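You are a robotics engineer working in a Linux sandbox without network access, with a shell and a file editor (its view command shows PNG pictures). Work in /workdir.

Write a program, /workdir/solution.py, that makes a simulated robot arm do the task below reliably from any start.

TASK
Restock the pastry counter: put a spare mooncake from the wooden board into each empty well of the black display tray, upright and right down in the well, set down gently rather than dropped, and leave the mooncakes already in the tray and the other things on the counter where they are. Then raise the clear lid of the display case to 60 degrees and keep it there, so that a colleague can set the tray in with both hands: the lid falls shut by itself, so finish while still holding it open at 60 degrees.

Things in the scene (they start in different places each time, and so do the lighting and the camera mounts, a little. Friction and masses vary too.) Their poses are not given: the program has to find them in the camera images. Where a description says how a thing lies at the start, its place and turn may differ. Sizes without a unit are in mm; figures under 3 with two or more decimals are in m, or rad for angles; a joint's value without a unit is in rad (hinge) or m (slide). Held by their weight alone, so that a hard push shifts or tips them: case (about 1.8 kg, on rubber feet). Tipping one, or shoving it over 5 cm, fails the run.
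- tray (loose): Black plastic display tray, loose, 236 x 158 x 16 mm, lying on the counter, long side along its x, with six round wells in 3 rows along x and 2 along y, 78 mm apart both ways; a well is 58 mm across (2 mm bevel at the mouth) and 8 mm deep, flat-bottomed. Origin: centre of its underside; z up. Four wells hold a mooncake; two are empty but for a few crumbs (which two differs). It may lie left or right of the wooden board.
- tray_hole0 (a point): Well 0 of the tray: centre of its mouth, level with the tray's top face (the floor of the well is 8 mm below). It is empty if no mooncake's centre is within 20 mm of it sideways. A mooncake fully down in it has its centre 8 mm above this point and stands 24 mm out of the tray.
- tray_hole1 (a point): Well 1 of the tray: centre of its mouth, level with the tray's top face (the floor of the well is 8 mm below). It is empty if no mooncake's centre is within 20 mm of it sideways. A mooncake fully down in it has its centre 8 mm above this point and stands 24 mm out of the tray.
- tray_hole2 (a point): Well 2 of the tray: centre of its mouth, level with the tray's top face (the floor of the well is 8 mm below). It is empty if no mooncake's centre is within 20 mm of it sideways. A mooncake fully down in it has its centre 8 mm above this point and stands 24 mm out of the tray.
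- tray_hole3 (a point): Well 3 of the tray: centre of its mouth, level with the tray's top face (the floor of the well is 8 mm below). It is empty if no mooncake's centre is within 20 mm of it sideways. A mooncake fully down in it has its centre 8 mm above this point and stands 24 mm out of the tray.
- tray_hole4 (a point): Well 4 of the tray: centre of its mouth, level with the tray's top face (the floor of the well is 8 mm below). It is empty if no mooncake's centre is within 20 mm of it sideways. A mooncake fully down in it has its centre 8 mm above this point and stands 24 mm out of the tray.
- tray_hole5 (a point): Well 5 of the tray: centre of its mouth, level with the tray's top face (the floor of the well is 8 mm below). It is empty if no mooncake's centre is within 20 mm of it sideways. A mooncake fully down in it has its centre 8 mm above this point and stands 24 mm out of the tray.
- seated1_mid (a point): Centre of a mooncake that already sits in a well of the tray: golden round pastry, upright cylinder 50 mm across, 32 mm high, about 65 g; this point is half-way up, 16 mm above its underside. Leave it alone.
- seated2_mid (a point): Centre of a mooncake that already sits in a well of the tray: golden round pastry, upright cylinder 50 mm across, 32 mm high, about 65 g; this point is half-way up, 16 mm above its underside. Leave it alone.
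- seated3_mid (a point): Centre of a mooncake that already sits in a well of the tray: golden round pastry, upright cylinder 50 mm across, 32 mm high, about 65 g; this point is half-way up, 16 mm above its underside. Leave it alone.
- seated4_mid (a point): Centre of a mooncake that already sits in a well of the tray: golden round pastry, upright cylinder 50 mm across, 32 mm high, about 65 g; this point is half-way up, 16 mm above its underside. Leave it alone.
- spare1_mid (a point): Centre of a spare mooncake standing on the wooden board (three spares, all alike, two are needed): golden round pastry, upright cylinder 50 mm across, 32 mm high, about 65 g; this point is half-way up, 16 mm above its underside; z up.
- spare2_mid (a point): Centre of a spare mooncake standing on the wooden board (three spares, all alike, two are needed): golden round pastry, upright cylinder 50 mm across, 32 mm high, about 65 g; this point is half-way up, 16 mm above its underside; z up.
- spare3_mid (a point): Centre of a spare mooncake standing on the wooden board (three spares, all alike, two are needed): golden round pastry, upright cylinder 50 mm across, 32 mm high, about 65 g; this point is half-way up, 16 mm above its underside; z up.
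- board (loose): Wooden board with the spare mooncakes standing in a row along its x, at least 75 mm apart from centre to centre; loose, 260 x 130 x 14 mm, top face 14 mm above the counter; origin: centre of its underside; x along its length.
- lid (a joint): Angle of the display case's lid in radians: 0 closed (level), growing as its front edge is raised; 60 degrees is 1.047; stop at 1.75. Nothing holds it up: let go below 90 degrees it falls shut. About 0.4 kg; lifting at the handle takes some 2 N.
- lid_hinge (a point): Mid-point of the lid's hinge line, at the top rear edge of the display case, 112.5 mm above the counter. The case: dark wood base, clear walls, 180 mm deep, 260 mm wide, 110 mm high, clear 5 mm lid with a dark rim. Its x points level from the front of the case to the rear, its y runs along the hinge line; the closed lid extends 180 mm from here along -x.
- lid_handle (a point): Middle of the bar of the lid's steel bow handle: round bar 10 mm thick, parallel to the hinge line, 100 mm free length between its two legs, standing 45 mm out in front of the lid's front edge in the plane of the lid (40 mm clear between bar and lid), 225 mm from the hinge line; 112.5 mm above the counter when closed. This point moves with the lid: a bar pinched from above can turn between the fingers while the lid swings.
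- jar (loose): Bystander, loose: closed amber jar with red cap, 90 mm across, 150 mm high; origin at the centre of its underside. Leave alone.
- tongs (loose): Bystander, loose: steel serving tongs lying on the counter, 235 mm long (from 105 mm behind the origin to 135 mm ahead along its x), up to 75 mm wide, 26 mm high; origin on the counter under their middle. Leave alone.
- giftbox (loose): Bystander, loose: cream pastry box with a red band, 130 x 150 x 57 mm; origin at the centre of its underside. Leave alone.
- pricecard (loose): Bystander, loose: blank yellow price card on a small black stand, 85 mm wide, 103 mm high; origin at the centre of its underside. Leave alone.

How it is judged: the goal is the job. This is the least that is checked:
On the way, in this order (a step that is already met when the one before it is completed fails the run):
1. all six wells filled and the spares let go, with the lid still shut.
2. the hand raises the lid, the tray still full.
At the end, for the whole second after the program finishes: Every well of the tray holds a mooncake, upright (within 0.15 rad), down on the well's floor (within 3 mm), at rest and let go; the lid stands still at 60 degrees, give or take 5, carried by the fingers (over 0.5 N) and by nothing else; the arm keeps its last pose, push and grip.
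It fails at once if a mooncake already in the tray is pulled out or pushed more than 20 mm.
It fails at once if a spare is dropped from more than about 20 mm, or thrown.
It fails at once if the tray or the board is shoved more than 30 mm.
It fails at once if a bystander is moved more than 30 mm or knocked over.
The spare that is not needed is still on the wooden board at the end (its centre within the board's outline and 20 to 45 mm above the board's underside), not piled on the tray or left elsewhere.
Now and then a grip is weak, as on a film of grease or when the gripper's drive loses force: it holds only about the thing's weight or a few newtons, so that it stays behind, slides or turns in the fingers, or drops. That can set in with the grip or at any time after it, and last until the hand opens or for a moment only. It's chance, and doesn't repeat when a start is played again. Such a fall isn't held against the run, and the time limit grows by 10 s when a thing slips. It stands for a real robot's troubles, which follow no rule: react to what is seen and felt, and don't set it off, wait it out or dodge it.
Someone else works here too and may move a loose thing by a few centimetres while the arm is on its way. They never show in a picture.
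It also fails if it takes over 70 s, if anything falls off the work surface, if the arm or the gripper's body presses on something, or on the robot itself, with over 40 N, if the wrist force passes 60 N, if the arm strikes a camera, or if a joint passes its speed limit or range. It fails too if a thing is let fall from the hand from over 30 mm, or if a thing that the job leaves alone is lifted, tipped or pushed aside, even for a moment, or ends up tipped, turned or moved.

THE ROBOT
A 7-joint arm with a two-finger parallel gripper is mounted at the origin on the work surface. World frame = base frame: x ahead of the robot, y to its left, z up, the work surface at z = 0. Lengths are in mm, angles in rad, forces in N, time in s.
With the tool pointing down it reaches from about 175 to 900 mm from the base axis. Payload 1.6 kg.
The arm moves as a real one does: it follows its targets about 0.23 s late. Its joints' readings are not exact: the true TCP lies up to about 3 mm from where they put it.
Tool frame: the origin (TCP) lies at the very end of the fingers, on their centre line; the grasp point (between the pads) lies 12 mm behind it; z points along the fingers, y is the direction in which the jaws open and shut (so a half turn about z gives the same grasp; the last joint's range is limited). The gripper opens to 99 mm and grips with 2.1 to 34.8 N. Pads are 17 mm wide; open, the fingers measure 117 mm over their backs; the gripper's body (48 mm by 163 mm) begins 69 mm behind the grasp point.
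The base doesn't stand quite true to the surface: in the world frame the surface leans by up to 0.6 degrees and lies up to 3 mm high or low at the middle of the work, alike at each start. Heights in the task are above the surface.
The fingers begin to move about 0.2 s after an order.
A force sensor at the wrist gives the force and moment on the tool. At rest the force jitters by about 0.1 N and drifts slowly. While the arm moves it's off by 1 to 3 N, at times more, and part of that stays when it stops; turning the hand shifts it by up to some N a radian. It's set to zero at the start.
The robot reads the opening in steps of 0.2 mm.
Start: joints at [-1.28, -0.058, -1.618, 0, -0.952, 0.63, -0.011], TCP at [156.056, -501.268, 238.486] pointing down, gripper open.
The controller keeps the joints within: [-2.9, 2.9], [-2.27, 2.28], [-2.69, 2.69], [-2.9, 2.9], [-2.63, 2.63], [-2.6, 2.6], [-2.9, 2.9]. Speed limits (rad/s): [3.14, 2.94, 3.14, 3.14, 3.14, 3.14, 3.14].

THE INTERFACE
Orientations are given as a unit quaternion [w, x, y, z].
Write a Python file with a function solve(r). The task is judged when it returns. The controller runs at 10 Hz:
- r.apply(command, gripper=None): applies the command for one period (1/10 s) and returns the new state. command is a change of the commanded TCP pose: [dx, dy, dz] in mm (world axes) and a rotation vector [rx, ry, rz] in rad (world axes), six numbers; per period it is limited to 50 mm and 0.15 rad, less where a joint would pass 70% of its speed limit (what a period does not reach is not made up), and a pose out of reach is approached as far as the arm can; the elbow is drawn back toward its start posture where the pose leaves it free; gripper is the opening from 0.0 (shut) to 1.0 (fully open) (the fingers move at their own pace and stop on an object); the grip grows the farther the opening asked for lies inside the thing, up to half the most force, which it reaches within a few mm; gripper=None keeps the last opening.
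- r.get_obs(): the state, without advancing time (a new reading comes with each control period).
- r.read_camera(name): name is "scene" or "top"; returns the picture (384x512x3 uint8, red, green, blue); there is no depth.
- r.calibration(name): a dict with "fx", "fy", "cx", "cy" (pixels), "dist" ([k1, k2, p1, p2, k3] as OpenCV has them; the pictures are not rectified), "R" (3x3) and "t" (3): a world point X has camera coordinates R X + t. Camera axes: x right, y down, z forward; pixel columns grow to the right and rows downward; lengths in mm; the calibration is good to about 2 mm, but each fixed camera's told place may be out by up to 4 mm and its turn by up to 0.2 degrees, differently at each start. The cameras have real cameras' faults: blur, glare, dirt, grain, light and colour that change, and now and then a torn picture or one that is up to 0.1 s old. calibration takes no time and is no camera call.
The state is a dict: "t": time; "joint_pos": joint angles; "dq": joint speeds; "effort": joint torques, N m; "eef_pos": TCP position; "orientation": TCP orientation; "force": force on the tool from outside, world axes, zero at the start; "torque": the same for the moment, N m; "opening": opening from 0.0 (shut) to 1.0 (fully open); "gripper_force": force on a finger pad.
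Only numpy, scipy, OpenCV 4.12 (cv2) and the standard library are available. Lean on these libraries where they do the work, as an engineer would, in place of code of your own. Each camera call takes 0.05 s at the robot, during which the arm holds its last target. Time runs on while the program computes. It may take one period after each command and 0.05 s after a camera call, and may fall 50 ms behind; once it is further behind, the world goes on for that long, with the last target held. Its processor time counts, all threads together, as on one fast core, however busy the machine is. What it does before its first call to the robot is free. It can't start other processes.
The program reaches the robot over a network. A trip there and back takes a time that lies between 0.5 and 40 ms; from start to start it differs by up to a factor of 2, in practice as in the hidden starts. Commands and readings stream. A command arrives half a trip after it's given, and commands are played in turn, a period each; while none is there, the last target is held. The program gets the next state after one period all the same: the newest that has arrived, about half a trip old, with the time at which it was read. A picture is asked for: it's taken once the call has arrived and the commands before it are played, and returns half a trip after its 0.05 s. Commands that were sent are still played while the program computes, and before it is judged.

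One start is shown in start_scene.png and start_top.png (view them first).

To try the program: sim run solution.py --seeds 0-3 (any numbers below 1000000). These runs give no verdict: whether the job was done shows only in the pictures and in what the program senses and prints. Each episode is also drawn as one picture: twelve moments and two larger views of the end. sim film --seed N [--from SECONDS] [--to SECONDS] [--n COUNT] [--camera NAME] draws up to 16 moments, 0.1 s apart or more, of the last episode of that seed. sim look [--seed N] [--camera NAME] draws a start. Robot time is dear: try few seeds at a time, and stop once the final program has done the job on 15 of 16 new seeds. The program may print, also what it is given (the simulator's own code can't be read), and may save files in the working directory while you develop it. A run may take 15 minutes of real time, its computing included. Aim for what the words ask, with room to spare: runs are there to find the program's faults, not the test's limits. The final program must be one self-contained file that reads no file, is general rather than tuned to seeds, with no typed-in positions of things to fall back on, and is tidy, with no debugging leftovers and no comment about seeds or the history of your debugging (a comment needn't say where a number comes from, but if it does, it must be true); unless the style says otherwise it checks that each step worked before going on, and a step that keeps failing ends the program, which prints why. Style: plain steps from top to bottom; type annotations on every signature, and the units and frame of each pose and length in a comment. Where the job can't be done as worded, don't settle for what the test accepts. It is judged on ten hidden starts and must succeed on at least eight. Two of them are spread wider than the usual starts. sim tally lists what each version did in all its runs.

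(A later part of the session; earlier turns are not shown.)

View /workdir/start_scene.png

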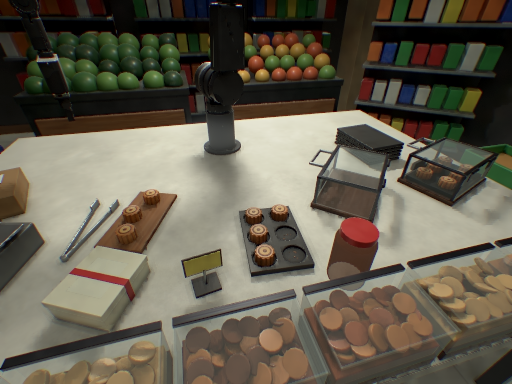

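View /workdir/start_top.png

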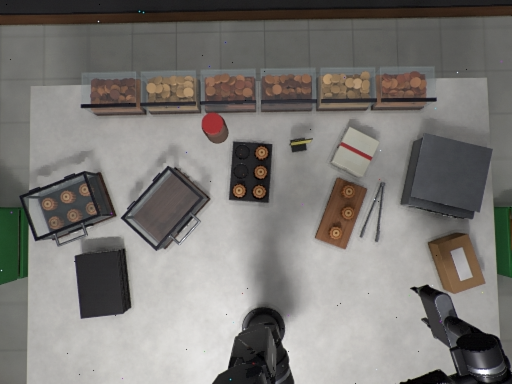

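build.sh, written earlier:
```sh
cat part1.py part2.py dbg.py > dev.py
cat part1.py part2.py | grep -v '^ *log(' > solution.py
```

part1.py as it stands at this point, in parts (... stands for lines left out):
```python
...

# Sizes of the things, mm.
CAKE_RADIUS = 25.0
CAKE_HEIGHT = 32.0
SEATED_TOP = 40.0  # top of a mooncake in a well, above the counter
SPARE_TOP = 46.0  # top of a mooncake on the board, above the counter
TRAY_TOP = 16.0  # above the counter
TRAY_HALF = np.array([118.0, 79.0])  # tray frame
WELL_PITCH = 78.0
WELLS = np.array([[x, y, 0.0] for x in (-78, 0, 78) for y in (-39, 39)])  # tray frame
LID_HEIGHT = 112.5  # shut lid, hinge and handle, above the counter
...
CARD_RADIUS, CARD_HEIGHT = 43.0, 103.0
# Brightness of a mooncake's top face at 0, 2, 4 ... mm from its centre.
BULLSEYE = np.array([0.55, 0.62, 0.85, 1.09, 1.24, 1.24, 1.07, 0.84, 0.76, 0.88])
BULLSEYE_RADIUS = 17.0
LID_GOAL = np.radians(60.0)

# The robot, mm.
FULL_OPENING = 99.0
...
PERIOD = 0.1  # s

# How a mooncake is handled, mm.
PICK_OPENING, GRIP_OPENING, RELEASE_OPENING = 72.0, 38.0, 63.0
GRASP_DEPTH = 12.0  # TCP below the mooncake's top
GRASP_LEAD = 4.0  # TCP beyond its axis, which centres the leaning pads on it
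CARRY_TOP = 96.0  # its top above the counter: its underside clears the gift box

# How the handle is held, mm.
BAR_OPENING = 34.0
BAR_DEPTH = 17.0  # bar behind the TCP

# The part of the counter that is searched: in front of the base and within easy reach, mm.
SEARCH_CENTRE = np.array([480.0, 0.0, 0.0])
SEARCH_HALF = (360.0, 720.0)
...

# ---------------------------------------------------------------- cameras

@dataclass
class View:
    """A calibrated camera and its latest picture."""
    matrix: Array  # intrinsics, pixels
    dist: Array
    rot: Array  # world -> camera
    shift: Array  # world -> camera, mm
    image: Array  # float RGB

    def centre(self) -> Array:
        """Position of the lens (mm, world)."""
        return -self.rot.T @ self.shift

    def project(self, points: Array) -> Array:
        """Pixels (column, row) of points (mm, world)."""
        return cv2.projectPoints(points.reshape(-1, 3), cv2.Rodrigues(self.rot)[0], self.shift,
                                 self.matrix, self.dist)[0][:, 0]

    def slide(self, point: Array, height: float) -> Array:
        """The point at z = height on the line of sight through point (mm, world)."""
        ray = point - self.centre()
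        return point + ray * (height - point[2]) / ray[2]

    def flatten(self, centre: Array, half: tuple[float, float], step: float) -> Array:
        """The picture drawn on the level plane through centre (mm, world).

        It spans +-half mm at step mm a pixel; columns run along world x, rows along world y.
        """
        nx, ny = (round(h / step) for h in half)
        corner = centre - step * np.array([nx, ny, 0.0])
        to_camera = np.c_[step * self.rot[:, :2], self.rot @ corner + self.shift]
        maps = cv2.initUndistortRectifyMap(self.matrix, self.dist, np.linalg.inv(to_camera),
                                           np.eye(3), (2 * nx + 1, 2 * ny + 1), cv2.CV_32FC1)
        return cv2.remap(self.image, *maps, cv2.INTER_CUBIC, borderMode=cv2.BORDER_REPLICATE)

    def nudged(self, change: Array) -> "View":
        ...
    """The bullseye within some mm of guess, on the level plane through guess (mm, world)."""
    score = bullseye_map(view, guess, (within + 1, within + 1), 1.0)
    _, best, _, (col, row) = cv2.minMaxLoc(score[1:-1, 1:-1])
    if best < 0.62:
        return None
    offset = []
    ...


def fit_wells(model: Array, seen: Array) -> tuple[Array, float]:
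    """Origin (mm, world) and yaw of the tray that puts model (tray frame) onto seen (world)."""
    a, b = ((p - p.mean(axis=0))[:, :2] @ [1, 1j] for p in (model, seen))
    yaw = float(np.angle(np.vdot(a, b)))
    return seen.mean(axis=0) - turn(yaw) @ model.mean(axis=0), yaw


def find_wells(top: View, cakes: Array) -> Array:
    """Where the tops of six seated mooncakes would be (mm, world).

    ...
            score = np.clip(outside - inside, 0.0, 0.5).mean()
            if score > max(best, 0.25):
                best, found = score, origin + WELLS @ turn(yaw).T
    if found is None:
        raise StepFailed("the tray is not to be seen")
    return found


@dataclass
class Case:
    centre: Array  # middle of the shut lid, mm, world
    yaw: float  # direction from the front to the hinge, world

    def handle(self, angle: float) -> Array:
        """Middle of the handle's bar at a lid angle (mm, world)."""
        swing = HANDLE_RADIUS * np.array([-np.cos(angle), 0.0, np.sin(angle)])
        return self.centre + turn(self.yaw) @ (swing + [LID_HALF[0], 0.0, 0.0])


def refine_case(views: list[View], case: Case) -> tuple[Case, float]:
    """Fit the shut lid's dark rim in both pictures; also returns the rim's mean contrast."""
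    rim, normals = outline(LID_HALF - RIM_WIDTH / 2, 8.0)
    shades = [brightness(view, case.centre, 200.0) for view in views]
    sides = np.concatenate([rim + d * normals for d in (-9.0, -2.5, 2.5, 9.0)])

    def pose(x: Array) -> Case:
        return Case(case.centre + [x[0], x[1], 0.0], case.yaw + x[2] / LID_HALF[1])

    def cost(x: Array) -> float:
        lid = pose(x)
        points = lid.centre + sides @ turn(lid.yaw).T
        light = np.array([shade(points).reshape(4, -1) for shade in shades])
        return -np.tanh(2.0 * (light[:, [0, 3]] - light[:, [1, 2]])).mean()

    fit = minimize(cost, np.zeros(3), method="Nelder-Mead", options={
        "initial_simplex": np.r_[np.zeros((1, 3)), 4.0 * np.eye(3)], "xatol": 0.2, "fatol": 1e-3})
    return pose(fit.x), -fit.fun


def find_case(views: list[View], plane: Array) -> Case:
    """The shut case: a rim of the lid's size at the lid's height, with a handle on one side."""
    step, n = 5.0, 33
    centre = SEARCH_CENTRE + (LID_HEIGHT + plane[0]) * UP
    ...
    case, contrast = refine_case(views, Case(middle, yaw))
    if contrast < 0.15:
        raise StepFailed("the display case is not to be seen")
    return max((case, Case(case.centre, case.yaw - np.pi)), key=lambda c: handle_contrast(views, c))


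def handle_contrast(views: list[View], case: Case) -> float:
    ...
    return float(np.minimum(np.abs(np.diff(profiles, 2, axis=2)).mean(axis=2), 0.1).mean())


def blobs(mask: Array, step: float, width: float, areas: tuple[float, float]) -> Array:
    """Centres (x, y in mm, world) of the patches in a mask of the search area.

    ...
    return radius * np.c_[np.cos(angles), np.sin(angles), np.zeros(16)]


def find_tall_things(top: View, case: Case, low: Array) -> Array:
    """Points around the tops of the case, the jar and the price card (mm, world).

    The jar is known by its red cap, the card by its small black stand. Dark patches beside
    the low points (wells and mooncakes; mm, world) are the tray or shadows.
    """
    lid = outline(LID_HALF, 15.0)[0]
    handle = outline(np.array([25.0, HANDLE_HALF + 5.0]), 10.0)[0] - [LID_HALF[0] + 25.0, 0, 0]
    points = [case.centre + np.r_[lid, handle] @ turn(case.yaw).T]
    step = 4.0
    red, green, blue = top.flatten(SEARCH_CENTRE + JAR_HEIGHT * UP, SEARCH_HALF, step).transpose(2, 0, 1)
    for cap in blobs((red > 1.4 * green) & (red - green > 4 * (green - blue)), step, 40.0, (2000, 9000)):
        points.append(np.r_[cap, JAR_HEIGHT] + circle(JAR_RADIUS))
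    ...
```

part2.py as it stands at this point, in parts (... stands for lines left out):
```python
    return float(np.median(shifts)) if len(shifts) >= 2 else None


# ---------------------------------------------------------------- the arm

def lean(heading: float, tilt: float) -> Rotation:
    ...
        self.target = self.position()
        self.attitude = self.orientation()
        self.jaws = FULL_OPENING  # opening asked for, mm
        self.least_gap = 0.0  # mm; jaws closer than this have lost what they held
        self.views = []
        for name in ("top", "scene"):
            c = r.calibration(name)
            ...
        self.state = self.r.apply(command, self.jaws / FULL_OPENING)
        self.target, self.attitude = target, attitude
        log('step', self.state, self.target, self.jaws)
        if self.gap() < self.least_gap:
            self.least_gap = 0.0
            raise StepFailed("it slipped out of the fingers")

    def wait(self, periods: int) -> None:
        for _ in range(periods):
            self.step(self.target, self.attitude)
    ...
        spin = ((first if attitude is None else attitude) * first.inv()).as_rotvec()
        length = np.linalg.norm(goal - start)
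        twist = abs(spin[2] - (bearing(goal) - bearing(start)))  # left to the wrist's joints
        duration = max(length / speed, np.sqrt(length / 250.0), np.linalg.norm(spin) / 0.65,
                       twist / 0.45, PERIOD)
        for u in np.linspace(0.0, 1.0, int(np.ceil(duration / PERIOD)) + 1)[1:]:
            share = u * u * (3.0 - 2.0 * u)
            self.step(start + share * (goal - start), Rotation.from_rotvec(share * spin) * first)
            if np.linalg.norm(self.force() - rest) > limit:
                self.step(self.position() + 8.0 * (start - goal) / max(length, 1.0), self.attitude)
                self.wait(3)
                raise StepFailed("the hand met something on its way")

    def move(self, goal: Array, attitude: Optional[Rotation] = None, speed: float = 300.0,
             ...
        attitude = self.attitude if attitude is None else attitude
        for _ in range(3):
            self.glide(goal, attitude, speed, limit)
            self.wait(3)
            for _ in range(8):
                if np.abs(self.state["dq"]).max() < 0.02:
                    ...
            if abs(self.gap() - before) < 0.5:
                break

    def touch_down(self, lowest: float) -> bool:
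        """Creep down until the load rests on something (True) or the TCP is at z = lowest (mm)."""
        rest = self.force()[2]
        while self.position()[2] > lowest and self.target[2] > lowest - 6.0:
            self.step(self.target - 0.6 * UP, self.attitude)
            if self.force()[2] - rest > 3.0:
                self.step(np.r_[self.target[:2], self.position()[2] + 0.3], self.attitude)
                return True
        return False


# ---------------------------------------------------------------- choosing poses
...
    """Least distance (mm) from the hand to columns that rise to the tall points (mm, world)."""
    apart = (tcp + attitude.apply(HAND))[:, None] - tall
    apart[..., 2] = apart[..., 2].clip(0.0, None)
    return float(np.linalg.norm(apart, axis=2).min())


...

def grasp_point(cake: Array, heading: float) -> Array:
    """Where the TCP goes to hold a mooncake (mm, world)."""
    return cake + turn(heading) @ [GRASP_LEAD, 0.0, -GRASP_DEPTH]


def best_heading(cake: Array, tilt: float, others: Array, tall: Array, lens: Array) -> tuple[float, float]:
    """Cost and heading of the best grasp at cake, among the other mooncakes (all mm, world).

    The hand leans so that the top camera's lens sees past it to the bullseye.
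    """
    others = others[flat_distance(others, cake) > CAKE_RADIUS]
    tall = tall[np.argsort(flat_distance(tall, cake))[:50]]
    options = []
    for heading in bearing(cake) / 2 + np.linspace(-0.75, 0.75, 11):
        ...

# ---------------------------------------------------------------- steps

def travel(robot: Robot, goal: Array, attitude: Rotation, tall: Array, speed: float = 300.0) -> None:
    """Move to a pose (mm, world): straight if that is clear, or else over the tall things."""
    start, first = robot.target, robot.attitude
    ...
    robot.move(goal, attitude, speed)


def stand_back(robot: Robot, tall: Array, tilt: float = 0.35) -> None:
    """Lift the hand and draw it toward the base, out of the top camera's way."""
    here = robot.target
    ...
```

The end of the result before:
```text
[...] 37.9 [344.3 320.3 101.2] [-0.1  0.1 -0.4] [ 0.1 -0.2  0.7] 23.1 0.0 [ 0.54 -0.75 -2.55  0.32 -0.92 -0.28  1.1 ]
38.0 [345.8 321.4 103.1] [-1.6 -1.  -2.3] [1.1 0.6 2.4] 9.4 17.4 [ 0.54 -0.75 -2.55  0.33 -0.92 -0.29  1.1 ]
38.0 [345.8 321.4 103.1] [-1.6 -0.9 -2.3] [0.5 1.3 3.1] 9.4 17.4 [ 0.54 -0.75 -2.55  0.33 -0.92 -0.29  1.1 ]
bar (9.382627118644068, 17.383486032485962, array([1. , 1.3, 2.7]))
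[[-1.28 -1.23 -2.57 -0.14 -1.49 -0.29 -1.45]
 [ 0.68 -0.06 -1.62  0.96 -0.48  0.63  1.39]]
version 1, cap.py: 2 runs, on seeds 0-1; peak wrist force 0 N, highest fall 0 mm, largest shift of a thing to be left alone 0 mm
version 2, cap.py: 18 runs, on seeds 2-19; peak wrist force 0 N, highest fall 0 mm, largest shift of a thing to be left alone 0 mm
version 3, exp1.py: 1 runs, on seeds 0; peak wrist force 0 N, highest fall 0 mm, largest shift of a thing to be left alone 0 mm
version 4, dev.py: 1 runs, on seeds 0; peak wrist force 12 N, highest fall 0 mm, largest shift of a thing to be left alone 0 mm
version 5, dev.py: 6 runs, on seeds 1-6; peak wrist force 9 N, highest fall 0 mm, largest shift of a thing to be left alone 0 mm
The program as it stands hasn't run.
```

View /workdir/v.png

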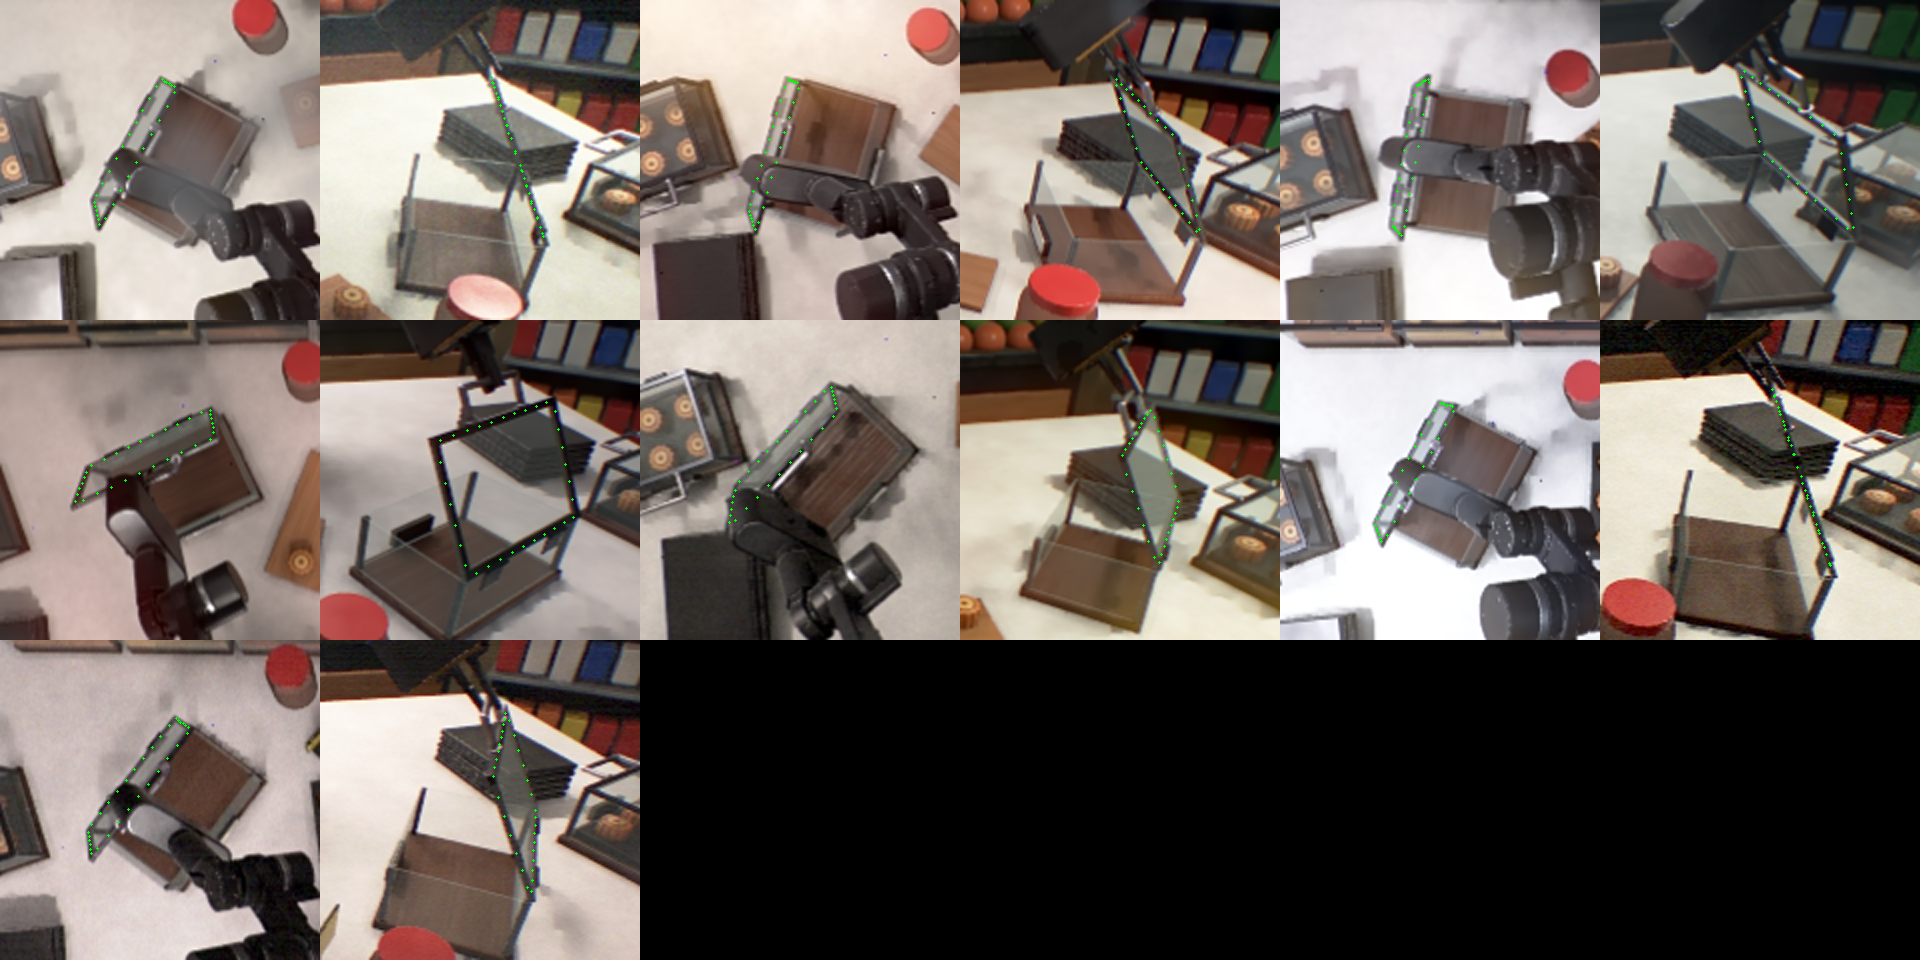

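```bash
cd /workdir; python3 - <<'E'
s=open('part1.py').read()
s=s.replace("PICK_OPENING, GRIP_OPENING, RELEASE_OPENING = 72.0, 38.0, 63.0","PICK_OPENING, GRIP_OPENING, RELEASE_OPENING = 72.0, 22.0, 63.0")
s=s.replace("WELL_PITCH = 78.0","WELL_PITCH, WELL_DEPTH = 78.0, 8.0")
s=s.replace("CAKE_HEIGHT = 32.0\n","CAKE_HEIGHT = 32.0\nCAKE_COUNT = 7\n")
s=s.replace("BULLSEYE_RADIUS = 17.0\n","BULLSEYE_RADIUS = 17.0\nBULLSEYE_MATCH = 0.62  # least correlation that counts as a sighting\n").replace("if best < 0.62:","if best < BULLSEYE_MATCH:")
s=s.replace("GRASP_DEPTH = 12.0  # TCP below the mooncake's top\n","GRASP_DEPTH = 12.0  # TCP below the mooncake's top\nLOWEST_TCP = 24.0  # world z at which the leaning fingertips still clear the tray and the board\n")
old=s[s.index("    def handle(self, angle"):s.index("def refine_case")]
s=s.replace(old,'''    def on_lid(self, points: Array, angle: float) -> Array:
        """Points of the lid (mm, lid frame) at a lid angle, in the world frame."""
        hinge = np.array([LID_HALF[0], 0.0, 0.0])
        return self.centre + Rotation.from_euler("ZY", [self.yaw, angle]).apply(points - hinge) \\
            + turn(self.yaw) @ hinge

    def handle(self, angle: float) -> Array:
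        """Middle of the handle's bar at a lid angle (mm, world)."""
        return self.on_lid(np.array([LID_HALF[0] - HANDLE_RADIUS, 0.0, 0.0]), angle)

    def top(self) -> Array:
        """Points around the shut lid and its handle (mm, world)."""
        bow = outline(np.array([25.0, HANDLE_HALF + 5.0]), 10.0)[0] - [LID_HALF[0] + 25.0, 0, 0]
        return self.on_lid(np.r_[outline(LID_HALF, 15.0)[0], bow], 0.0)


''')
s=s.replace('''def find_case(views: list[View], plane: Array) -> Case:
    """The shut case: a rim of the lid's size at the lid's height, with a handle on one side."""''','''def find_case(views: list[View], plane: Array, before: Optional[Case]) -> Case:
    """The shut case: a dark rim of the lid's size at the lid's height.

    Its front is the side with the handle, or the same side as before if it has been seen.
    """''')
s=s.replace('''    return max((case, Case(case.centre, case.yaw - np.pi)), key=lambda c: handle_contrast(views, c))
''','''    either = (case, Case(case.centre, case.yaw - np.pi))
    if before is None:
        return max(either, key=lambda c: handle_contrast(views, c))
    return max(either, key=lambda c: np.cos(c.yaw - before.yaw))
''')
s=s.replace('''def blobs(''','''def lid_angle(views: list[View], case: Case) -> float:
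    """The angle at which the lid's dark rim best matches both pictures."""
    rim = outline(LID_HALF - RIM_WIDTH / 2, 8.0)[0]
    angles = np.radians(np.arange(0.0, 90.0, 0.5))
    points = np.array([case.on_lid(rim, angle) for angle in angles])
    score = np.zeros(len(angles))
    for view in views:
        dark = cv2.morphologyEx(np.log(grey(view.image) + 10.0), cv2.MORPH_BLACKHAT, np.ones((7, 7)))
        dark = cv2.GaussianBlur(np.minimum(dark, 0.4), (0, 0), 0.8)
        score += map_coordinates(dark, view.project(points)[:, ::-1].T, order=1) \\
            .reshape(len(angles), -1).mean(axis=1)
    return float(angles[score.argmax()])


# ---------------------------------------------------------------- bystanders

def blobs(''')
s=s.replace("def find_tall_things(","def find_bystanders(").replace("tops of the case, the jar and","tops of the jar and")
old=s[s.index("    lid = outline(LID_HALF, 15.0)[0]\n"):s.index("    step = 4.0\n    red")]
s=s.replace(old,"    points = [np.empty((0, 3))]\n")
open('part1.py','w').write(s)

s=open('part2.py').read()
a=s.index("@dataclass\nclass Counter"); b=s.index("# ---------------------------------------------------------------- the arm")
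s=s[:a]+'''@dataclass
class Counter:
    """What lies where (all mm, world)."""
    plane: Array  # see register_cameras
    case: Case
    bystanders: Array  # points around the tops of the tall ones
    wells: Array  # where the top of a mooncake is when it sits in each well
    seated: Array  # mooncakes that are down in a well
    spares: Array  # mooncakes on the board
    strays: Array  # mooncakes anywhere else

    def cakes(self) -> Array:
        return np.concatenate([self.seated, self.spares, self.strays])

    def empty(self) -> Array:
        """Indices of the wells without a seated mooncake."""
        return np.flatnonzero(flat_distance(self.wells[:, None], self.seated).min(axis=1) > 20.0)

    def tall(self) -> Array:
        """Points around the tops of all that the hand has to keep clear of."""
        return np.r_[self.case.top(), self.bystanders]


def measure_cake(views: list[View], guess: Array, below: float, above: float) -> Array:
    """Position of a mooncake on the top camera's line of sight through guess (mm, world).

    Its height is sought from below to above (mm) that of guess, which is kept if the scene camera
    cannot see it.
    """
    top, scene = views
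    rises = np.arange(-below, above)
    line = np.array([scene.slide(top.slide(guess, guess[2] + rise), guess[2]) for rise in rises])
    score = bullseye_map(scene, guess, (80, 80), 2.0)
    along = map_coordinates(score, ((line - guess)[:, 1::-1].T + 80) / 2.0, order=1)
    best = np.argmax(along - 0.004 * np.abs(rises))
    if along[best] > BULLSEYE_MATCH - 0.05:
        guess = top.slide(guess, guess[2] + rises[best])
    cake = locate_cake(views, guess, 4)
    return guess if cake is None else cake


def read_counter(views: list[View], plane: Array, before: Optional[Counter]) -> Counter:
    """Find everything, with the hand out of the way; before is the last such reading."""
    top = views[0]
    seen = scan_cakes(top)
    wells = find_wells(top, seen)
    if wells is None and before is None or not len(seen):
        raise StepFailed("the tray is not to be seen")
    if wells is None:  # a fallen mooncake can hide seated ones
        wells = before.wells
    in_tray = flat_distance(seen[:, None], wells).min(axis=1) < 60.0
    likely = counter_height(plane, seen) + np.where(in_tray, SEATED_TOP, SPARE_TOP)
    cakes = np.array([measure_cake(views, top.slide(cake, z), 20.0, 40.0) for cake, z in zip(seen, likely)])
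    tops = cakes[:, 2] - counter_height(plane, cakes)
    gaps = flat_distance(cakes[:, None], wells).min(axis=1)
    seated = (gaps < 8.0) & (tops < SEATED_TOP + np.where(gaps < 3.0, 10.0, 2.5))
    spare = ~in_tray & (np.abs(tops - SPARE_TOP) < 3.0)
    if seated.sum() < 2:
        raise StepFailed("the mooncakes in the tray are not to be seen")
    origin, yaw = fit_pose(WELLS[flat_distance(cakes[seated, None], wells).argmin(axis=1)], cakes[seated])
    case = find_case(views, plane, before and before.case)
    return Counter(plane, case, find_bystanders(top, case, np.r_[wells, cakes]),
                   origin + WELLS @ turn(yaw).T, cakes[seated], cakes[spare], cakes[~seated & ~spare])


def track_tray(views: list[View], counter: Counter, held: Array) -> Optional[Counter]:
    """The counter with the tray where it is now, or None if the tray is not seen to have moved.

    It goes by the seated mooncakes that show past the hand and the one held at held (mm, world).
    """
    step, half, centre = 2.0, 200, counter.seated.mean(axis=0)
    score = 0.0
    for view in views:
        matches = bullseye_map(view, centre, (half, half), step)
        pixel = np.rint(((view.slide(held, centre[2]) - centre)[:2] + half) / step)
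        cv2.circle(matches, (int(pixel[0]), int(pixel[1])), round(CAKE_RADIUS / step), 0.0, -1)
        score = np.maximum(score, cv2.dilate(matches, np.ones((2, 2))) - 0.4)
    shifts = np.mgrid[-60:61:step, -60:61:step, 0:1].reshape(3, -1).T
    options = []
    for yaw in np.linspace(-0.4, 0.4, 27):
        moved = (counter.seated - centre) @ turn(yaw).T + shifts[:, None]
        cols, rows = np.rint((moved[..., :2] + half) / step).astype(int).T
        total = score[rows, cols].sum(axis=0) - 0.002 * np.linalg.norm(shifts, axis=1) - 0.3 * abs(yaw)
        options.append((total.max(), centre + moved[total.argmax()]))
    found = [locate_cake(views, guess, 5) for guess in max(options, key=lambda option: option[0])[1]]
    old = counter.seated[[cake is not None for cake in found]]
    new = np.reshape([cake for cake in found if cake is not None], (-1, 3))
    log('track', len(new), flat_distance(old, new))
    if len(new) < 2 or np.sort(flat_distance(old, new))[-2] < 2.0:
        return None
    new[:, 2] = old[:, 2]
    origin, yaw = fit_pose(old, new)
    return replace(counter, wells=origin + counter.wells @ turn(yaw).T,
                   seated=origin + counter.seated @ turn(yaw).T)


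'''+s[b:]
s=s.replace('''        if self.gap() < self.least_gap:
            self.least_gap = 0.0
            raise StepFailed("it slipped out of the fingers")
''','''        if self.gap() < self.least_gap:
            self.least_gap, self.jaws = 0.0, self.wide
            self.step(np.r_[target[:2], max(target[2], self.position()[2] + 5.0)], attitude)
            raise StepFailed("it slipped out of the fingers")
''')
s=s.replace('''        self.least_gap = 0.0  # mm; jaws closer than this have lost what they held
''','''        self.wide = FULL_OPENING  # opening before the present grip, mm
        self.least_gap = 0.0  # mm; jaws closer than this have lost what they held
''')
s=s.replace('''        duration = max(length / speed, np.sqrt(length / 250.0), np.linalg.norm(spin) / 0.65,
                       twist / 0.45, PERIOD)
''','''        duration = max(length / speed + 0.9 * twist, np.sqrt(length / 250.0),
                       np.linalg.norm(spin) / 0.65, twist / 0.5, PERIOD)
''')
s=s.replace('''                self.wait(3)
                raise StepFailed("the hand met''','''                self.wait(5)
                self.target, self.attitude = self.position(), self.orientation()
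                raise StepFailed("the hand met''')
s=s.replace('''    def touch_down(self, lowest: float) -> bool:
        """Creep down until the load rests on something (True) or the TCP is at z = lowest (mm)."""''','''    def grip(self, opening: float, least: float, most: float) -> None:
        """Shut the jaws toward opening on a thing least to most wide (mm), and watch for its loss."""
        self.wide = self.jaws
        self.set_jaws(opening)
        log('gripped', self.gap(), self.state['gripper_force'], self.force())
        if not least < self.gap() < most:
            self.set_jaws(self.wide)
            raise StepFailed("the fingers did not close on it")
        self.least_gap = least - 3.0

    def holding(self) -> bool:
        return self.least_gap > 0.0

    def touch_down(self, lowest: float, speed: float) -> None:
        """Creep down (mm/s) until the load rests on something or the TCP is at z = lowest (mm)."""''')
s=s.replace("self.target - 0.6 * UP","self.target - speed * PERIOD * UP").replace('''                return True
        return False
''','''                break
        self.wait(2)
''')
s=s.replace('''    return cake + turn(heading) @ [GRASP_LEAD, 0.0, -GRASP_DEPTH]
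''','''    return cake + turn(heading) @ [GRASP_LEAD, 0.0, -min(GRASP_DEPTH, cake[2] - LOWEST_TCP)]
''')
s=s.replace("def best_heading(cake: Array, tilt: float, others: Array, tall: Array, lens: Array)","def best_heading(cake: Array, tilt: float, counter: Counter, lens: Array)")
s=s.replace("at cake, among the other mooncakes (all mm, world)","at cake (mm, world)")
s=s.replace("    others = others[flat_distance(others, cake) > CAKE_RADIUS]\n","    others, tall = counter.cakes(), counter.tall()\n    others = others[flat_distance(others, cake) > CAKE_RADIUS]\n")
a=s.index("@dataclass\nclass Transfer"); b=s.index("def travel(")
s=s[:a]+'''@dataclass
class Transfer:
    cake: Array  # mm, world
    well: Optional[int]  # index into Counter.wells; None puts it back on the board
    tilt: float  # the same at both ends, so that the mooncake stays upright
    pick_heading: float
    place_heading: float


def plan_transfer(counter: Counter, home: Array, lens: Array) -> Transfer:
    """The easiest next move of a mooncake; strays go before spares.

    A stray that may stand askew, or is not needed, goes back to home (mm, world) on the board.
    """
    sources = counter.strays[:1] if len(counter.strays) else counter.spares
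    if not len(sources):
        raise StepFailed("no spare mooncake is to be seen")
    goals = {well: counter.wells[well] for well in counter.empty()}
    level = abs(sources[0, 2] - counter_height(counter.plane, sources[0]) - CAKE_HEIGHT) < 1.5
    if len(counter.strays) and not (level and goals):
        goals = {None: home}
    options = []
    for tilt, cake, (well, goal) in itertools.product((0.5, 0.62, 0.74), sources, goals.items()):
        pick_cost, pick_heading = best_heading(cake, tilt, counter, lens)
        place_cost, place_heading = best_heading(goal, tilt, counter, lens)
        options.append((pick_cost + place_cost + flat_distance(cake, goal) / 400.0,
                        Transfer(cake, well, tilt, pick_heading, place_heading)))
    log('plan', min(options, key=lambda option: option[0]))
    return min(options, key=lambda option: option[0])[1]


# ---------------------------------------------------------------- steps

'''+s[b:]
a=s.index("def stand_back(")
s=s[:a]+'''def stand_back(robot: Robot, tall: Array) -> None:
    """Lift the empty hand and draw it toward the base, out of the top camera's way."""
    here = robot.target
    robot.glide(np.r_[here[:2], max(here[2], CARRY_TOP)])
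    side = np.clip(bearing(here), -0.7, 0.3)
    travel(robot, turn(side) @ [300.0, 0.0, 215.0], lean(side / 2, 0.35), tall, 350.0)


def first_look(robot: Robot) -> Counter:
    """Register the cameras on the mooncakes and find everything."""
    for _ in range(3):
        try:
            views = robot.look()
            cakes = scan_cakes(views[0])
            wells = find_wells(views[0], cakes)
            if wells is None:
                raise StepFailed("the tray is not to be seen")
            seated = flat_distance(cakes[:, None], wells).min(axis=1) < 20.0
            views, plane = register_cameras(views, cakes, np.where(seated, SEATED_TOP, SPARE_TOP))
            counter = read_counter(views, plane, None)
            robot.views = views
            return counter
        except StepFailed as why:
            print(f"First look: {why}.")
            robot.wait(5)
    raise StepFailed("the counter cannot be made out")


def pick(robot: Robot, job: Transfer, counter: Counter) -> Array:
    """Grip the mooncake and lift it; returns its offset from the TCP (mm, tool frame)."""
    attitude, grasp = lean(job.pick_heading, job.tilt), grasp_point(job.cake, job.pick_heading)
    rise = max(CARRY_TOP - job.cake[2], 25.0) * UP
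    robot.jaws = PICK_OPENING
    travel(robot, grasp + rise, attitude, counter.tall())
    check_unmoved(robot, job.cake)
    robot.move(grasp, speed=70.0, limit=7.0)
    check_unmoved(robot, job.cake)
    robot.grip(GRIP_OPENING, 2 * CAKE_RADIUS - 3.0, 2 * CAKE_RADIUS + 8.0)
    offset = attitude.inv().apply(job.cake - robot.position())
    robot.glide(grasp + rise, speed=90.0)
    return offset


def check_unmoved(robot: Robot, cake: Array) -> None:
    """Make sure that a mooncake is still at cake (mm, world)."""
    now = locate_cake(robot.look(), cake, 8)
    log('hover', cake, now, views=robot.views)
    if now is None or flat_distance(now, cake) > 4.0:
        raise StepFailed("the mooncake has been moved")


def see_held(robot: Robot, offset: Array) -> Array:
    """Look at the held mooncake; returns its corrected offset from the TCP (mm, tool frame)."""
    views = robot.look()
    guess = robot.position() + robot.orientation().apply(offset)
    seen = sight_cake(views[0], guess, 16)
    cake = locate_cake(views, guess, 12) if seen is None else measure_cake(views, seen, 18.0, 10.0)
    log('held', offset, None if cake is None else robot.orientation().inv().apply(cake - robot.position()), [sight_cake(v, guess, 14) is not None for v in views], views=views)
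    return offset if cake is None else robot.orientation().inv().apply(cake - robot.position())


def seat(robot: Robot, job: Transfer, offset: Array, counter: Counter) -> None:
    """Carry the mooncake to its well, steer it in by sight, and let go once it is on the floor."""
    attitude = lean(job.place_heading, job.tilt)
    for _ in range(4):
        well = counter.wells[job.well]
        try:
            travel(robot, well + (CARRY_TOP - SEATED_TOP) * UP - attitude.apply(offset), attitude,
                   counter.tall(), 220.0)
            offset = see_held(robot, offset)
            moved = track_tray(robot.views, counter, robot.position() + attitude.apply(offset))
            if moved is None:
                robot.move(well + (WELL_DEPTH + 7.0) * UP - attitude.apply(offset), speed=70.0, limit=7.0)
                offset = see_held(robot, offset)
                moved = track_tray(robot.views, counter, robot.position() + attitude.apply(offset))
            if moved is not None:
                counter = moved
                raise StepFailed("the tray has been moved")
            miss = well - (robot.position() + attitude.apply(offset))
            robot.glide(robot.target + miss + (WELL_DEPTH + 3.0) * UP)
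            robot.glide(robot.target - WELL_DEPTH * UP, speed=20.0, limit=7.0)
            robot.touch_down(well[2] - attitude.apply(offset)[2] - 2.0, 6.0)
            offset = see_held(robot, offset)
            miss = well - (robot.position() + attitude.apply(offset))
            log('down', miss, robot.force())
            if np.hypot(*miss[:2]) > 5.5 or abs(miss[2]) > 2.5:
                raise StepFailed("it is not down in the well")
            return robot.set_jaws(RELEASE_OPENING)
        except StepFailed as why:
            if not robot.holding():
                raise
            print(f"Seating a mooncake: {why}.")
            robot.glide(np.r_[robot.target[:2], max(robot.target[2], CARRY_TOP - GRASP_DEPTH)], speed=90.0)
    raise StepFailed("the mooncake does not go into its well")


def put_back(robot: Robot, job: Transfer, offset: Array, home: Array, counter: Counter) -> None:
    """Set the held mooncake down at home (mm, world) on the board, where it can right itself."""
    attitude = lean(job.place_heading, job.tilt)
    resting = home - attitude.apply(offset)
    travel(robot, resting + (CARRY_TOP - SPARE_TOP + 10.0) * UP, attitude, counter.tall(), 220.0)
    robot.move(resting + 22.0 * UP, speed=70.0, limit=7.0)
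    robot.touch_down(resting[2] - 8.0, 12.0)
    robot.set_jaws(PICK_OPENING)


def fill_tray(robot: Robot, counter: Counter) -> Counter:
    """Move mooncakes until a look shows all six wells filled and no mooncake astray."""
    home = np.zeros(3)  # where the last spare was taken from, mm, world
    for _ in range(7):
        log('counter', len(counter.seated), len(counter.spares), counter.strays, counter.empty(), views=robot.views)
        if not len(counter.empty()) and not len(counter.strays):
            return counter
        try:
            job = plan_transfer(counter, home, robot.views[0].centre())
            if not len(counter.strays):
                home = job.cake
            offset = pick(robot, job, counter)
            if job.well is None:
                put_back(robot, job, offset, home, counter)
            else:
                seat(robot, job, offset, counter)
        except StepFailed as why:
            if robot.holding():
                raise
            print(f"Moving a mooncake: {why}.")
        stand_back(robot, counter.tall())
        counter = look_again(robot, counter)
    raise StepFailed("the tray could not be filled")


def look_again(robot: Robot, before: Counter) -> Counter:
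    """Read the counter afresh, with more pictures if some are of no use."""
    for _ in range(2):
        try:
            return read_counter(robot.look(), before.plane, before)
        except StepFailed:
            robot.wait(3)
    return read_counter(robot.look(), before.plane, before)


def handle_attitude(case: Case, bystanders: Array) -> Rotation:
    """Tool orientation (world) for the handle: leaning toward the hinge, one finger under the bar.

    The lower finger then carries the lid even if the grip is weak.
    """
    aside = np.sin(case.yaw - bearing(case.handle(0.0)))
    quarter = Rotation.from_rotvec(np.copysign(np.pi / 2, aside + 0.3) * UP)  # spares the last joint
    for tilt in np.arange(0.75, 0.2, -0.05):
        attitude = lean(case.yaw, tilt) * quarter
        poses = [case.handle(0.0) + attitude.apply(depth * UP) for depth in (BAR_DEPTH, -BAR_STANDOFF)]
        if all(wrist_room(tcp, attitude) > SHOULDER_ROOM - 10.0
               and clearance(tcp, attitude, bystanders) > 15.0 for tcp in poses):
            break
    log('tilt', tilt)
    return attitude


def grip_handle(robot: Robot, counter: Counter) -> None:
    """Slide the fingers over the handle's bar, looking before and after, and grip it."""
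    case = counter.case
    attitude = handle_attitude(case, counter.bystanders)
    fingers = attitude.apply(UP)  # along the fingers, world
    robot.jaws = BAR_OPENING
    travel(robot, case.handle(0.0) - BAR_STANDOFF * fingers, attitude, counter.tall())
    check_case(robot, case)
    robot.move(case.handle(0.0) + BAR_DEPTH * fingers, speed=70.0, limit=7.0)
    check_case(robot, case)


def check_case(robot: Robot, case: Case) -> None:
    """Make sure that the case still stands where it stood."""
    now, contrast = refine_case(robot.look(), case)
    log('case', case.handle(0), now.handle(0), contrast, now.yaw - case.yaw, views=robot.views)
    if contrast < 0.15 or flat_distance(now.top(), case.top()).max() > 6.0:
        raise StepFailed("the case has been moved")


def swing_lid(robot: Robot, case: Case) -> None:
    """Grip the bar and carry it along its arc, giving way to forces across the arc."""
    rest = robot.force()
    robot.grip(0.0, 7.0, 14.0)
    hold = robot.target - case.handle(0.0)  # from the bar to the TCP, mm, world
    for u in np.r_[np.linspace(0.0, 1.0, 40), np.ones(8)]:
        angle = LID_GOAL * u * u * (3.0 - 2.0 * u)
        across = Rotation.from_euler("ZY", [case.yaw, angle]).as_matrix()[:, :2]  # along lid and bar
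        strain = (robot.force() - rest) @ across
        hold = hold + across @ np.clip(0.1 * (strain - strain.clip(-2.0, 2.0)), -1.0, 1.0)
        robot.step(case.handle(angle) + hold, robot.attitude)
        log('arc', round(angle, 2), (robot.force() - rest).round(1), strain, hold.round(1), round(robot.gap(), 1))
    robot.wait(5)
    log('end', robot.position() - robot.target, robot.force() - rest, robot.gap())


def open_case(robot: Robot, counter: Counter) -> float:
    """Raise the lid and keep hold of it; returns its angle as the cameras see it."""
    for _ in range(4):
        try:
            grip_handle(robot, counter)
            swing_lid(robot, counter.case)
            angle = lid_angle(robot.look(), counter.case)
            log('angle', views=robot.views)
            robot.wait(1)
            return angle
        except StepFailed as why:
            print(f"Raising the lid: {why}.")
        robot.move(robot.target - robot.attitude.apply((BAR_DEPTH + BAR_STANDOFF) * UP))
        counter = replace(counter, case=find_case(robot.look(), counter.plane, counter.case))
    raise StepFailed("the lid could not be raised")


def solve(r: Any) -> None:
    robot = Robot(r)
    try:
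        counter = first_look(robot)
        counter = fill_tray(robot, counter)
        print(f"Six wells filled; {len(counter.spares)} spare seen on the board.")
        angle = open_case(robot, counter)
        if abs(angle - LID_GOAL) > np.radians(4.0):
            raise StepFailed(f"the lid is held, but is seen at {np.degrees(angle):.1f} degrees")
        print(f"Holding the lid at {np.degrees(angle):.1f} degrees.")
    except StepFailed as why:
        print(f"Stopped: {why}.")
'''
s=s.replace("return float(np.linalg.norm(apart, axis=2).min())","return float(np.linalg.norm(apart, axis=2).min(initial=np.inf))")
open('part2.py','w').write(s)
s=open('part1.py').read()
s=s.replace("fit_wells","fit_pose").replace('"""Origin (mm, world) and yaw of the tray that puts model (tray frame) onto seen (world)."""','"""Shift (mm) and yaw that best lay the points model onto the points seen (mm, world)."""')
s=s.replace("def find_wells(top: View, cakes: Array) -> Array:","def find_wells(top: View, cakes: Array) -> Optional[Array]:").replace('''    if found is None:
        raise StepFailed("the tray is not to be seen")
''','')
s=s.replace("BAR_DEPTH = 17.0  # bar behind the TCP\n","BAR_DEPTH = 17.0  # bar behind the TCP\nBAR_STANDOFF = 45.0  # TCP short of the bar before the last approach\n")
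open('part1.py','w').write(s)
E
cat > inj.py <<'E'


# fault injection: lose the cake after a random part of a carry
import random
_step=Robot.step; _S={'n':0,'at':None,'left':NDROP}
def _inj(self,target,attitude):
    if self.least_gap>30 and _S['left']:
        if _S['at'] is None: _S['at']=random.randint(8,26); _S['n']=0
        _S['n']+=1
        if _S['n']==_S['at']: print('INJECT',self.position())
        if _S['n']==_S['at']: self.jaws=54.
        if _S['n']==_S['at']+2: self.jaws=GRIP_OPENING; _S['at']=None; _S['left']-=1
    _step(self,target,attitude)
Robot.step=_inj
E
cat >> build.sh <<'E'
(cat dev.py; sed 's/NDROP/2/' inj.py) > drop.py
E
sh build.sh; sim run drop.py --seeds 7-9 | cut -c1-210
```

```text
seed 7: ran (78.4 s, 1.24 s of it while the program computed)
  peaks (forces smoothed over 0.04 s; joint_speed as a share of its limit): {'wrist_N': 9.38, 'joint_speed': 0.35}
  printed:
    0.0 counter 4 3 [] [0 2]
    0.0 plan (np.float64(0.90787332654104), Transfer(cake=array([525.6,   1.6,  46.7]), well=np.int64(2), tilt=0.74, pick_heading=0.0015086409986647471, place_heading=-0.4826396823555625))
    3.6 hover [525.6   1.6  46.7] [525.6   1.6  46.7]
    5.3 hover [525.6   1.6  46.7] [525.6   1.6  46.7]
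    6.4 gripped 49.53 17.4 [-1.5  0.6  0.2]
    INJECT [ 504.2 -119.8   84.3]
    Moving a mooncake: it slipped out of the fingers.
    11.1 counter 4 3 [] [0 2]
    11.1 plan (np.float64(0.3955189610945118), Transfer(cake=array([ 475.4, -203.3,   48.2]), well=np.int64(2), tilt=0.74, pick_heading=-0.35203144616070486, place_heading=-0.4826441074016671))
    13.5 hover [ 475.4 -203.3   48.2] [ 475.4 -203.3   48.2]
    15.2 hover [ 475.4 -203.3   48.2] [ 475.5 -203.3   48.2]
    16.4 gripped 36.15 15.39 [-1.9  0.8  8.8]
    Moving a mooncake: the fingers did not close on it.
    19.3 counter 4 2 [[ 476.9 -199.8   34.2]] [0 2]
    19.3 plan (np.float64(0.4052409465067683), Transfer(cake=array([ 476.9, -199.8,   34.2]), well=np.int64(2), tilt=0.74, pick_heading=-0.34840727079173783, place_heading=-0.48264008931444446))
    21.6 hover [ 476.9 -199.8   34.2] [ 476.9 -199.9   34.3]
    23.6 hover [ 476.9 -199.8   34.2] [ 477.  -199.9   34.3]
    24.6 gripped 49.53 17.4 [-1.   0.4 -0.5]
    Moving a mooncake: it slipped out of the fingers.
    27.1 counter 4 2 [[ 477.1 -197.5   34.1]] [0 2]
    27.1 plan (np.float64(0.4115303713916533), Transfer(cake=array([ 477.1, -197.5,   34.1]), well=np.int64(2), tilt=0.74, pick_heading=-0.34622305733376624, place_heading=-0.4826423667872765))
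    29.5 hover [ 477.1 -197.5   34.1] [ 477.1 -197.5   34.1]
    31.4 hover [ 477.1 -197.5   34.1] [ 477.1 -197.5   34.1]
    32.5 gripped 49.53 17.4 [-1.   0.5  0.3]
    INJECT [ 481.8 -199.8   82.4]
    Moving a mooncake: it slipped out of the fingers.
    36.5 counter 4 2 [] [0 2]
    36.5 plan (np.float64(0.9681138124505049), Transfer(cake=array([450.1, -39.4,  47.4]), well=np.int64(0), tilt=0.62, pick_heading=-0.043665244964225254, place_heading=-0.38872115902495424))
    39.0 hover [450.1 -39.4  47.4] [450.2 -39.4  47.4]
    40.6 hover [450.1 -39.4  47.4] [450.2 -39.4  47.5]
    41.7 gripped 49.53 17.4 [-1.6  0.4  0.8]
    Moving a mooncake: it slipped out of the fingers.
    44.0 counter 4 2 [] [0 2]
    44.0 plan (np.float64(0.973234619218939), Transfer(cake=array([453.6, -38.1,  47.4]), well=np.int64(0), tilt=0.62, pick_heading=-0.041916583354839144, place_heading=-0.38871224942156296))
    46.1 hover [453.6 -38.1  47.4] [453.7 -38.1  47.4]
    47.8 hover [453.6 -38.1  47.4] [453.7 -38.1  47.4]
    48.8 gripped 49.53 17.4 [-1.2  0.6  0.3]
    52.4 held [ -3.6   0.1 -12.1] [ -4.8   0.8 -11.9] [True, True]
    52.4 track 4 [0. 0. 0. 0.]
    54.1 held [ -4.8   0.8 -11.9] [ -4.    1.1 -11.1] [True, True]
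    54.1 track 4 [0.9 0.  0.  0. ]
    56.2 held [ -4.    1.1 -11.1] [ -4.4   1.3 -12.2] [True, True]
    56.2 down [-0.1 -0.1 -1.1] [-0.   0.   2.6]
    59.7 counter 5 1 [] [2]
    59.7 plan (np.float64(1.1098034629515996), Transfer(cake=array([602.9,  39.1,  46.1]), well=np.int64(2), tilt=0.74, pick_heading=0.18240534754115112, place_heading=-0.48263988794879475))
    62.6 hover [602.9  39.1  46.1] [602.9  39.1  46.1]
    64.4 hover [602.9  39.1  46.1] [602.9  39.2  46.1]
    65.5 gripped 49.53 17.4 [-1.2  0.  -0.2]
    69.0 held [ -5.1   0.1 -11.5] [ -5.7   1.1 -11.6] [True, True]
    69.0 track 4 [0.2 0.  0.1 0. ]
    70.7 held [ -5.7   1.1 -11.6] [ -5.1   1.9 -11.1] [True, True]
    70.7 track 5 [0.5 1.4 0.  0.  0. ]
    72.9 held [ -5.1   1.9 -11.1] [ -5.9   1.8 -11.9] [True, True]
    72.9 down [-0.   0.2 -0.3] [ 0.1 -0.   2.6]
    Stopped: the tray could not be filled.
    /workdir/data/run_216211421.pkl
seed 8: ran (53.24 s, 0.69 s of it while the program computed)
  peaks (forces smoothed over 0.04 s; joint_speed as a share of its limit): {'wrist_N': 7.9, 'joint_speed': 0.45}; upsets: ['case was moved 16 mm at 40.1 s']
  printed:
    0.0 counter 4 3 [] [2 4]
    0.0 plan (np.float64(1.3285576916530306), Transfer(cake=array([ 359.6, -326.9,   47.4]), well=np.int64(4), tilt=0.74, pick_heading=-0.5188653265970895, place_heading=0.23904655588283807))
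    3.1 hover [ 359.6 -326.9   47.4] [ 359.8 -327.    47.2]
    4.7 hover [ 359.6 -326.9   47.4] [ 359.6 -327.    47.5]
    5.7 gripped 49.53 17.4 [0.7 0.7 1.2]
    INJECT [516.9 -64.1  83.4]
    8.3 held [ -5.1   0.1 -11.6] [ -4.8  -0.8 -11.8] [True, False]
    8.3 track 4 [0.  0.1 0.  0.4]
    Moving a mooncake: it slipped out of the fingers.
    11.6 counter 5 2 [] [2]
    11.6 plan (np.float64(1.532580884593212), Transfer(cake=array([ 402.5, -402.3,   47.7]), well=np.int64(2), tilt=0.74, pick_heading=-0.5425560352659009, place_heading=0.2442531387665935))
    14.3 hover [ 402.5 -402.3   47.7] [ 402.6 -402.2   47.7]
    15.9 hover [ 402.5 -402.3   47.7] [ 402.6 -402.3   47.7]
    16.9 gripped 49.53 17.4 [1.  0.4 1.6]
    INJECT [ 405.9 -404.6   66.3]
    Moving a mooncake: it slipped out of the fingers.
    19.9 counter 5 2 [] [2]
    19.9 plan (np.float64(1.522988435971155), Transfer(cake=array([ 406.4, -400.9,   48. ]), well=np.int64(2), tilt=0.74, pick_heading=-0.5392571027448358, place_heading=0.24425299729194344))
    22.3 hover [ 406.4 -400.9   48. ] [ 406.6 -400.8   48. ]
    23.9 hover [ 406.4 -400.9   48. ] [ 406.5 -401.    48. ]
    24.9 gripped 49.53 17.4 [1.1 0.  1.5]
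    27.8 held [ -5.2   0.1 -11.6] [ -4.6  -0.5 -11.8] [True, True]
    27.8 track 5 [0.  0.2 7.2 0.1 0.1]
    29.4 held [ -4.6  -0.5 -11.8] [ -3.9  -0.9 -11.3] [True, True]
    29.4 track 5 [0.  0.  0.  1.1 0.1]
    31.5 held [ -3.9  -0.9 -11.3] [ -4.6  -0.9 -12.2] [True, True]
    31.5 down [-0.1  0.1 -0.3] [2.6 1.2 3.9]
    34.9 counter 6 1 [] []
    Six wells filled; 1 spare seen on the board.
    34.9 tilt 0.7
    39.0 case [407.4 257.8 110.3] [407.6 257.1 110.3] 0.78 0.0
    Raising the lid: the hand met something on its way.
    42.0 tilt 0.75
    43.3 case [416.7 270.3 110.2] [416.7 270.3 110.2] 0.78 -0.0
    45.1 case [416.7 270.3 110.2] [416.6 270.4 110.2] 0.78 -0.0
    46.1 gripped 9.38 17.4 [ 0.7  0.3 -0.4]
    51.4 end [-0.5  0.1 -0.2] [-1.9  0.7 -1.3] 9.38
    51.4 angle
    Holding the lid at 60.5 degrees.
    /workdir/data/run_216139690.pkl
seed 9: ran (53.83 s, 0.62 s of it while the program computed)
  peaks (forces smoothed over 0.04 s; joint_speed as a share of its limit): {'wrist_N': 35.08, 'joint_speed': 0.69}
  printed:
    0.0 counter 4 3 [] [0 4]
    0.0 plan (np.float64(1.0578581943747203), Transfer(cake=array([ 537.2, -164.9,   47.6]), well=np.int64(4), tilt=0.74, pick_heading=-0.1489238520217403, place_heading=-0.44840736065119474))
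    3.3 hover [ 537.2 -164.9   47.6] [ 537.4 -164.6   47.6]
    5.0 hover [ 537.2 -164.9   47.6] [ 537.5 -165.    47.6]
    5.9 gripped 49.53 17.4 [-0.7  0.7  0.3]
    INJECT [577.8 -38.2  79.3]
    Moving a mooncake: it slipped out of the fingers.
    10.6 resync [ 9.9 21.5  5.2] 0.04
    11.6 counter 4 2 [[566.9  -4.1  49.4]] [1 5]
    11.6 plan (np.float64(0.4194933759826001), Transfer(cake=array([566.9,  -4.1,  49.4]), well=None, tilt=0.74, pick_heading=-0.0036078356516684846, place_heading=-0.1489238520217403))
    13.9 hover [566.9  -4.1  49.4] [567.   -4.   49.4]
    15.5 hover [566.9  -4.1  49.4] [567.1  -4.1  49.4]
    16.4 gripped 49.53 17.4 [-1.   1.   0.9]
    INJECT [570.2  -4.6  57.6]
    Moving a mooncake: it slipped out of the fingers.
    19.4 counter 4 2 [] [1 5]
    19.4 plan (np.float64(1.133961593606959), Transfer(cake=array([ 439.3, -190.4,   48. ]), well=np.int64(5), tilt=0.62, pick_heading=-0.3545207579782927, place_heading=-0.44125532364367626))
    21.5 hover [ 439.3 -190.4   48. ] [ 439.2 -190.2   47.8]
    23.1 hover [ 439.3 -190.4   48. ] [ 439.2 -190.6   47.8]
    24.0 gripped 49.53 17.4 [-0.8  0.9  0.7]
    27.1 held [ -3.4   0.5 -11.3] [ -3.5   3.8 -12.5] [True, True]
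    27.1 track 4 [0.1 0.1 0.1 0.9]
    29.0 held [ -3.5   3.8 -12.5] [ -3.6   3.9 -12.2] [True, True]
    29.0 track 4 [0.1 0.1 0.1 0.1]
    31.1 held [ -3.6   3.9 -12.2] [ -3.6   3.5 -13. ] [True, True]
    31.1 down [-0.1 -0.2 -1.1] [0.1 0.6 1.8]
    34.8 counter 5 1 [] [1]
    34.8 plan (np.float64(1.1344680180575815), Transfer(cake=array([ 613.8, -202. ,   47.5]), well=np.int64(1), tilt=0.74, pick_heading=-0.15898220125648094, place_heading=-0.4483873735427739))
    37.4 hover [ 613.8 -202.    47.5] [ 614.  -201.9   47.5]
    39.0 hover [ 613.8 -202.    47.5] [ 614.6 -202.2   48. ]
    40.0 gripped 49.53 17.4 [-0.5  0.6  0.1]
    42.7 resync [ 0.4 19.3  2.3] 0.03
    43.9 held [ -4.9   0.5 -10.7] [ -4.7   4.  -12.7] [True, True]
    43.9 track 3 [0.  0.5 1.3]
    Seating a mooncake: the hand met something on its way.
    46.0 held [ -4.7   4.  -12.7] [ -8.    4.5 -14.9] [True, True]
    46.0 track 3 [0.  0.1 1. ]
    Seating a mooncake: the hand met something on its way.
    48.3 held [ -8.    4.5 -14.9] [-12.4   4.1 -18.4] [True, True]
    48.3 track 3 [0.  0.1 1.1]
    Seating a mooncake: the hand met something on its way.
    50.6 held [-12.4   4.1 -18.4] [-16.7   5.  -21.5] [True, True]
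    50.6 track 3 [0.  0.2 1.3]
    Seating a mooncake: the hand met something on its way.
    Stopped: the mooncake does not go into its well.
    /workdir/data/run_216142412.pkl
seed 7 drawn, picture: /workdir/pics/film_31_7.png
seed 8 drawn, picture: /workdir/pics/film_31_8.png
seed 9 drawn, picture: /workdir/pics/film_31_9.png
3 run
```

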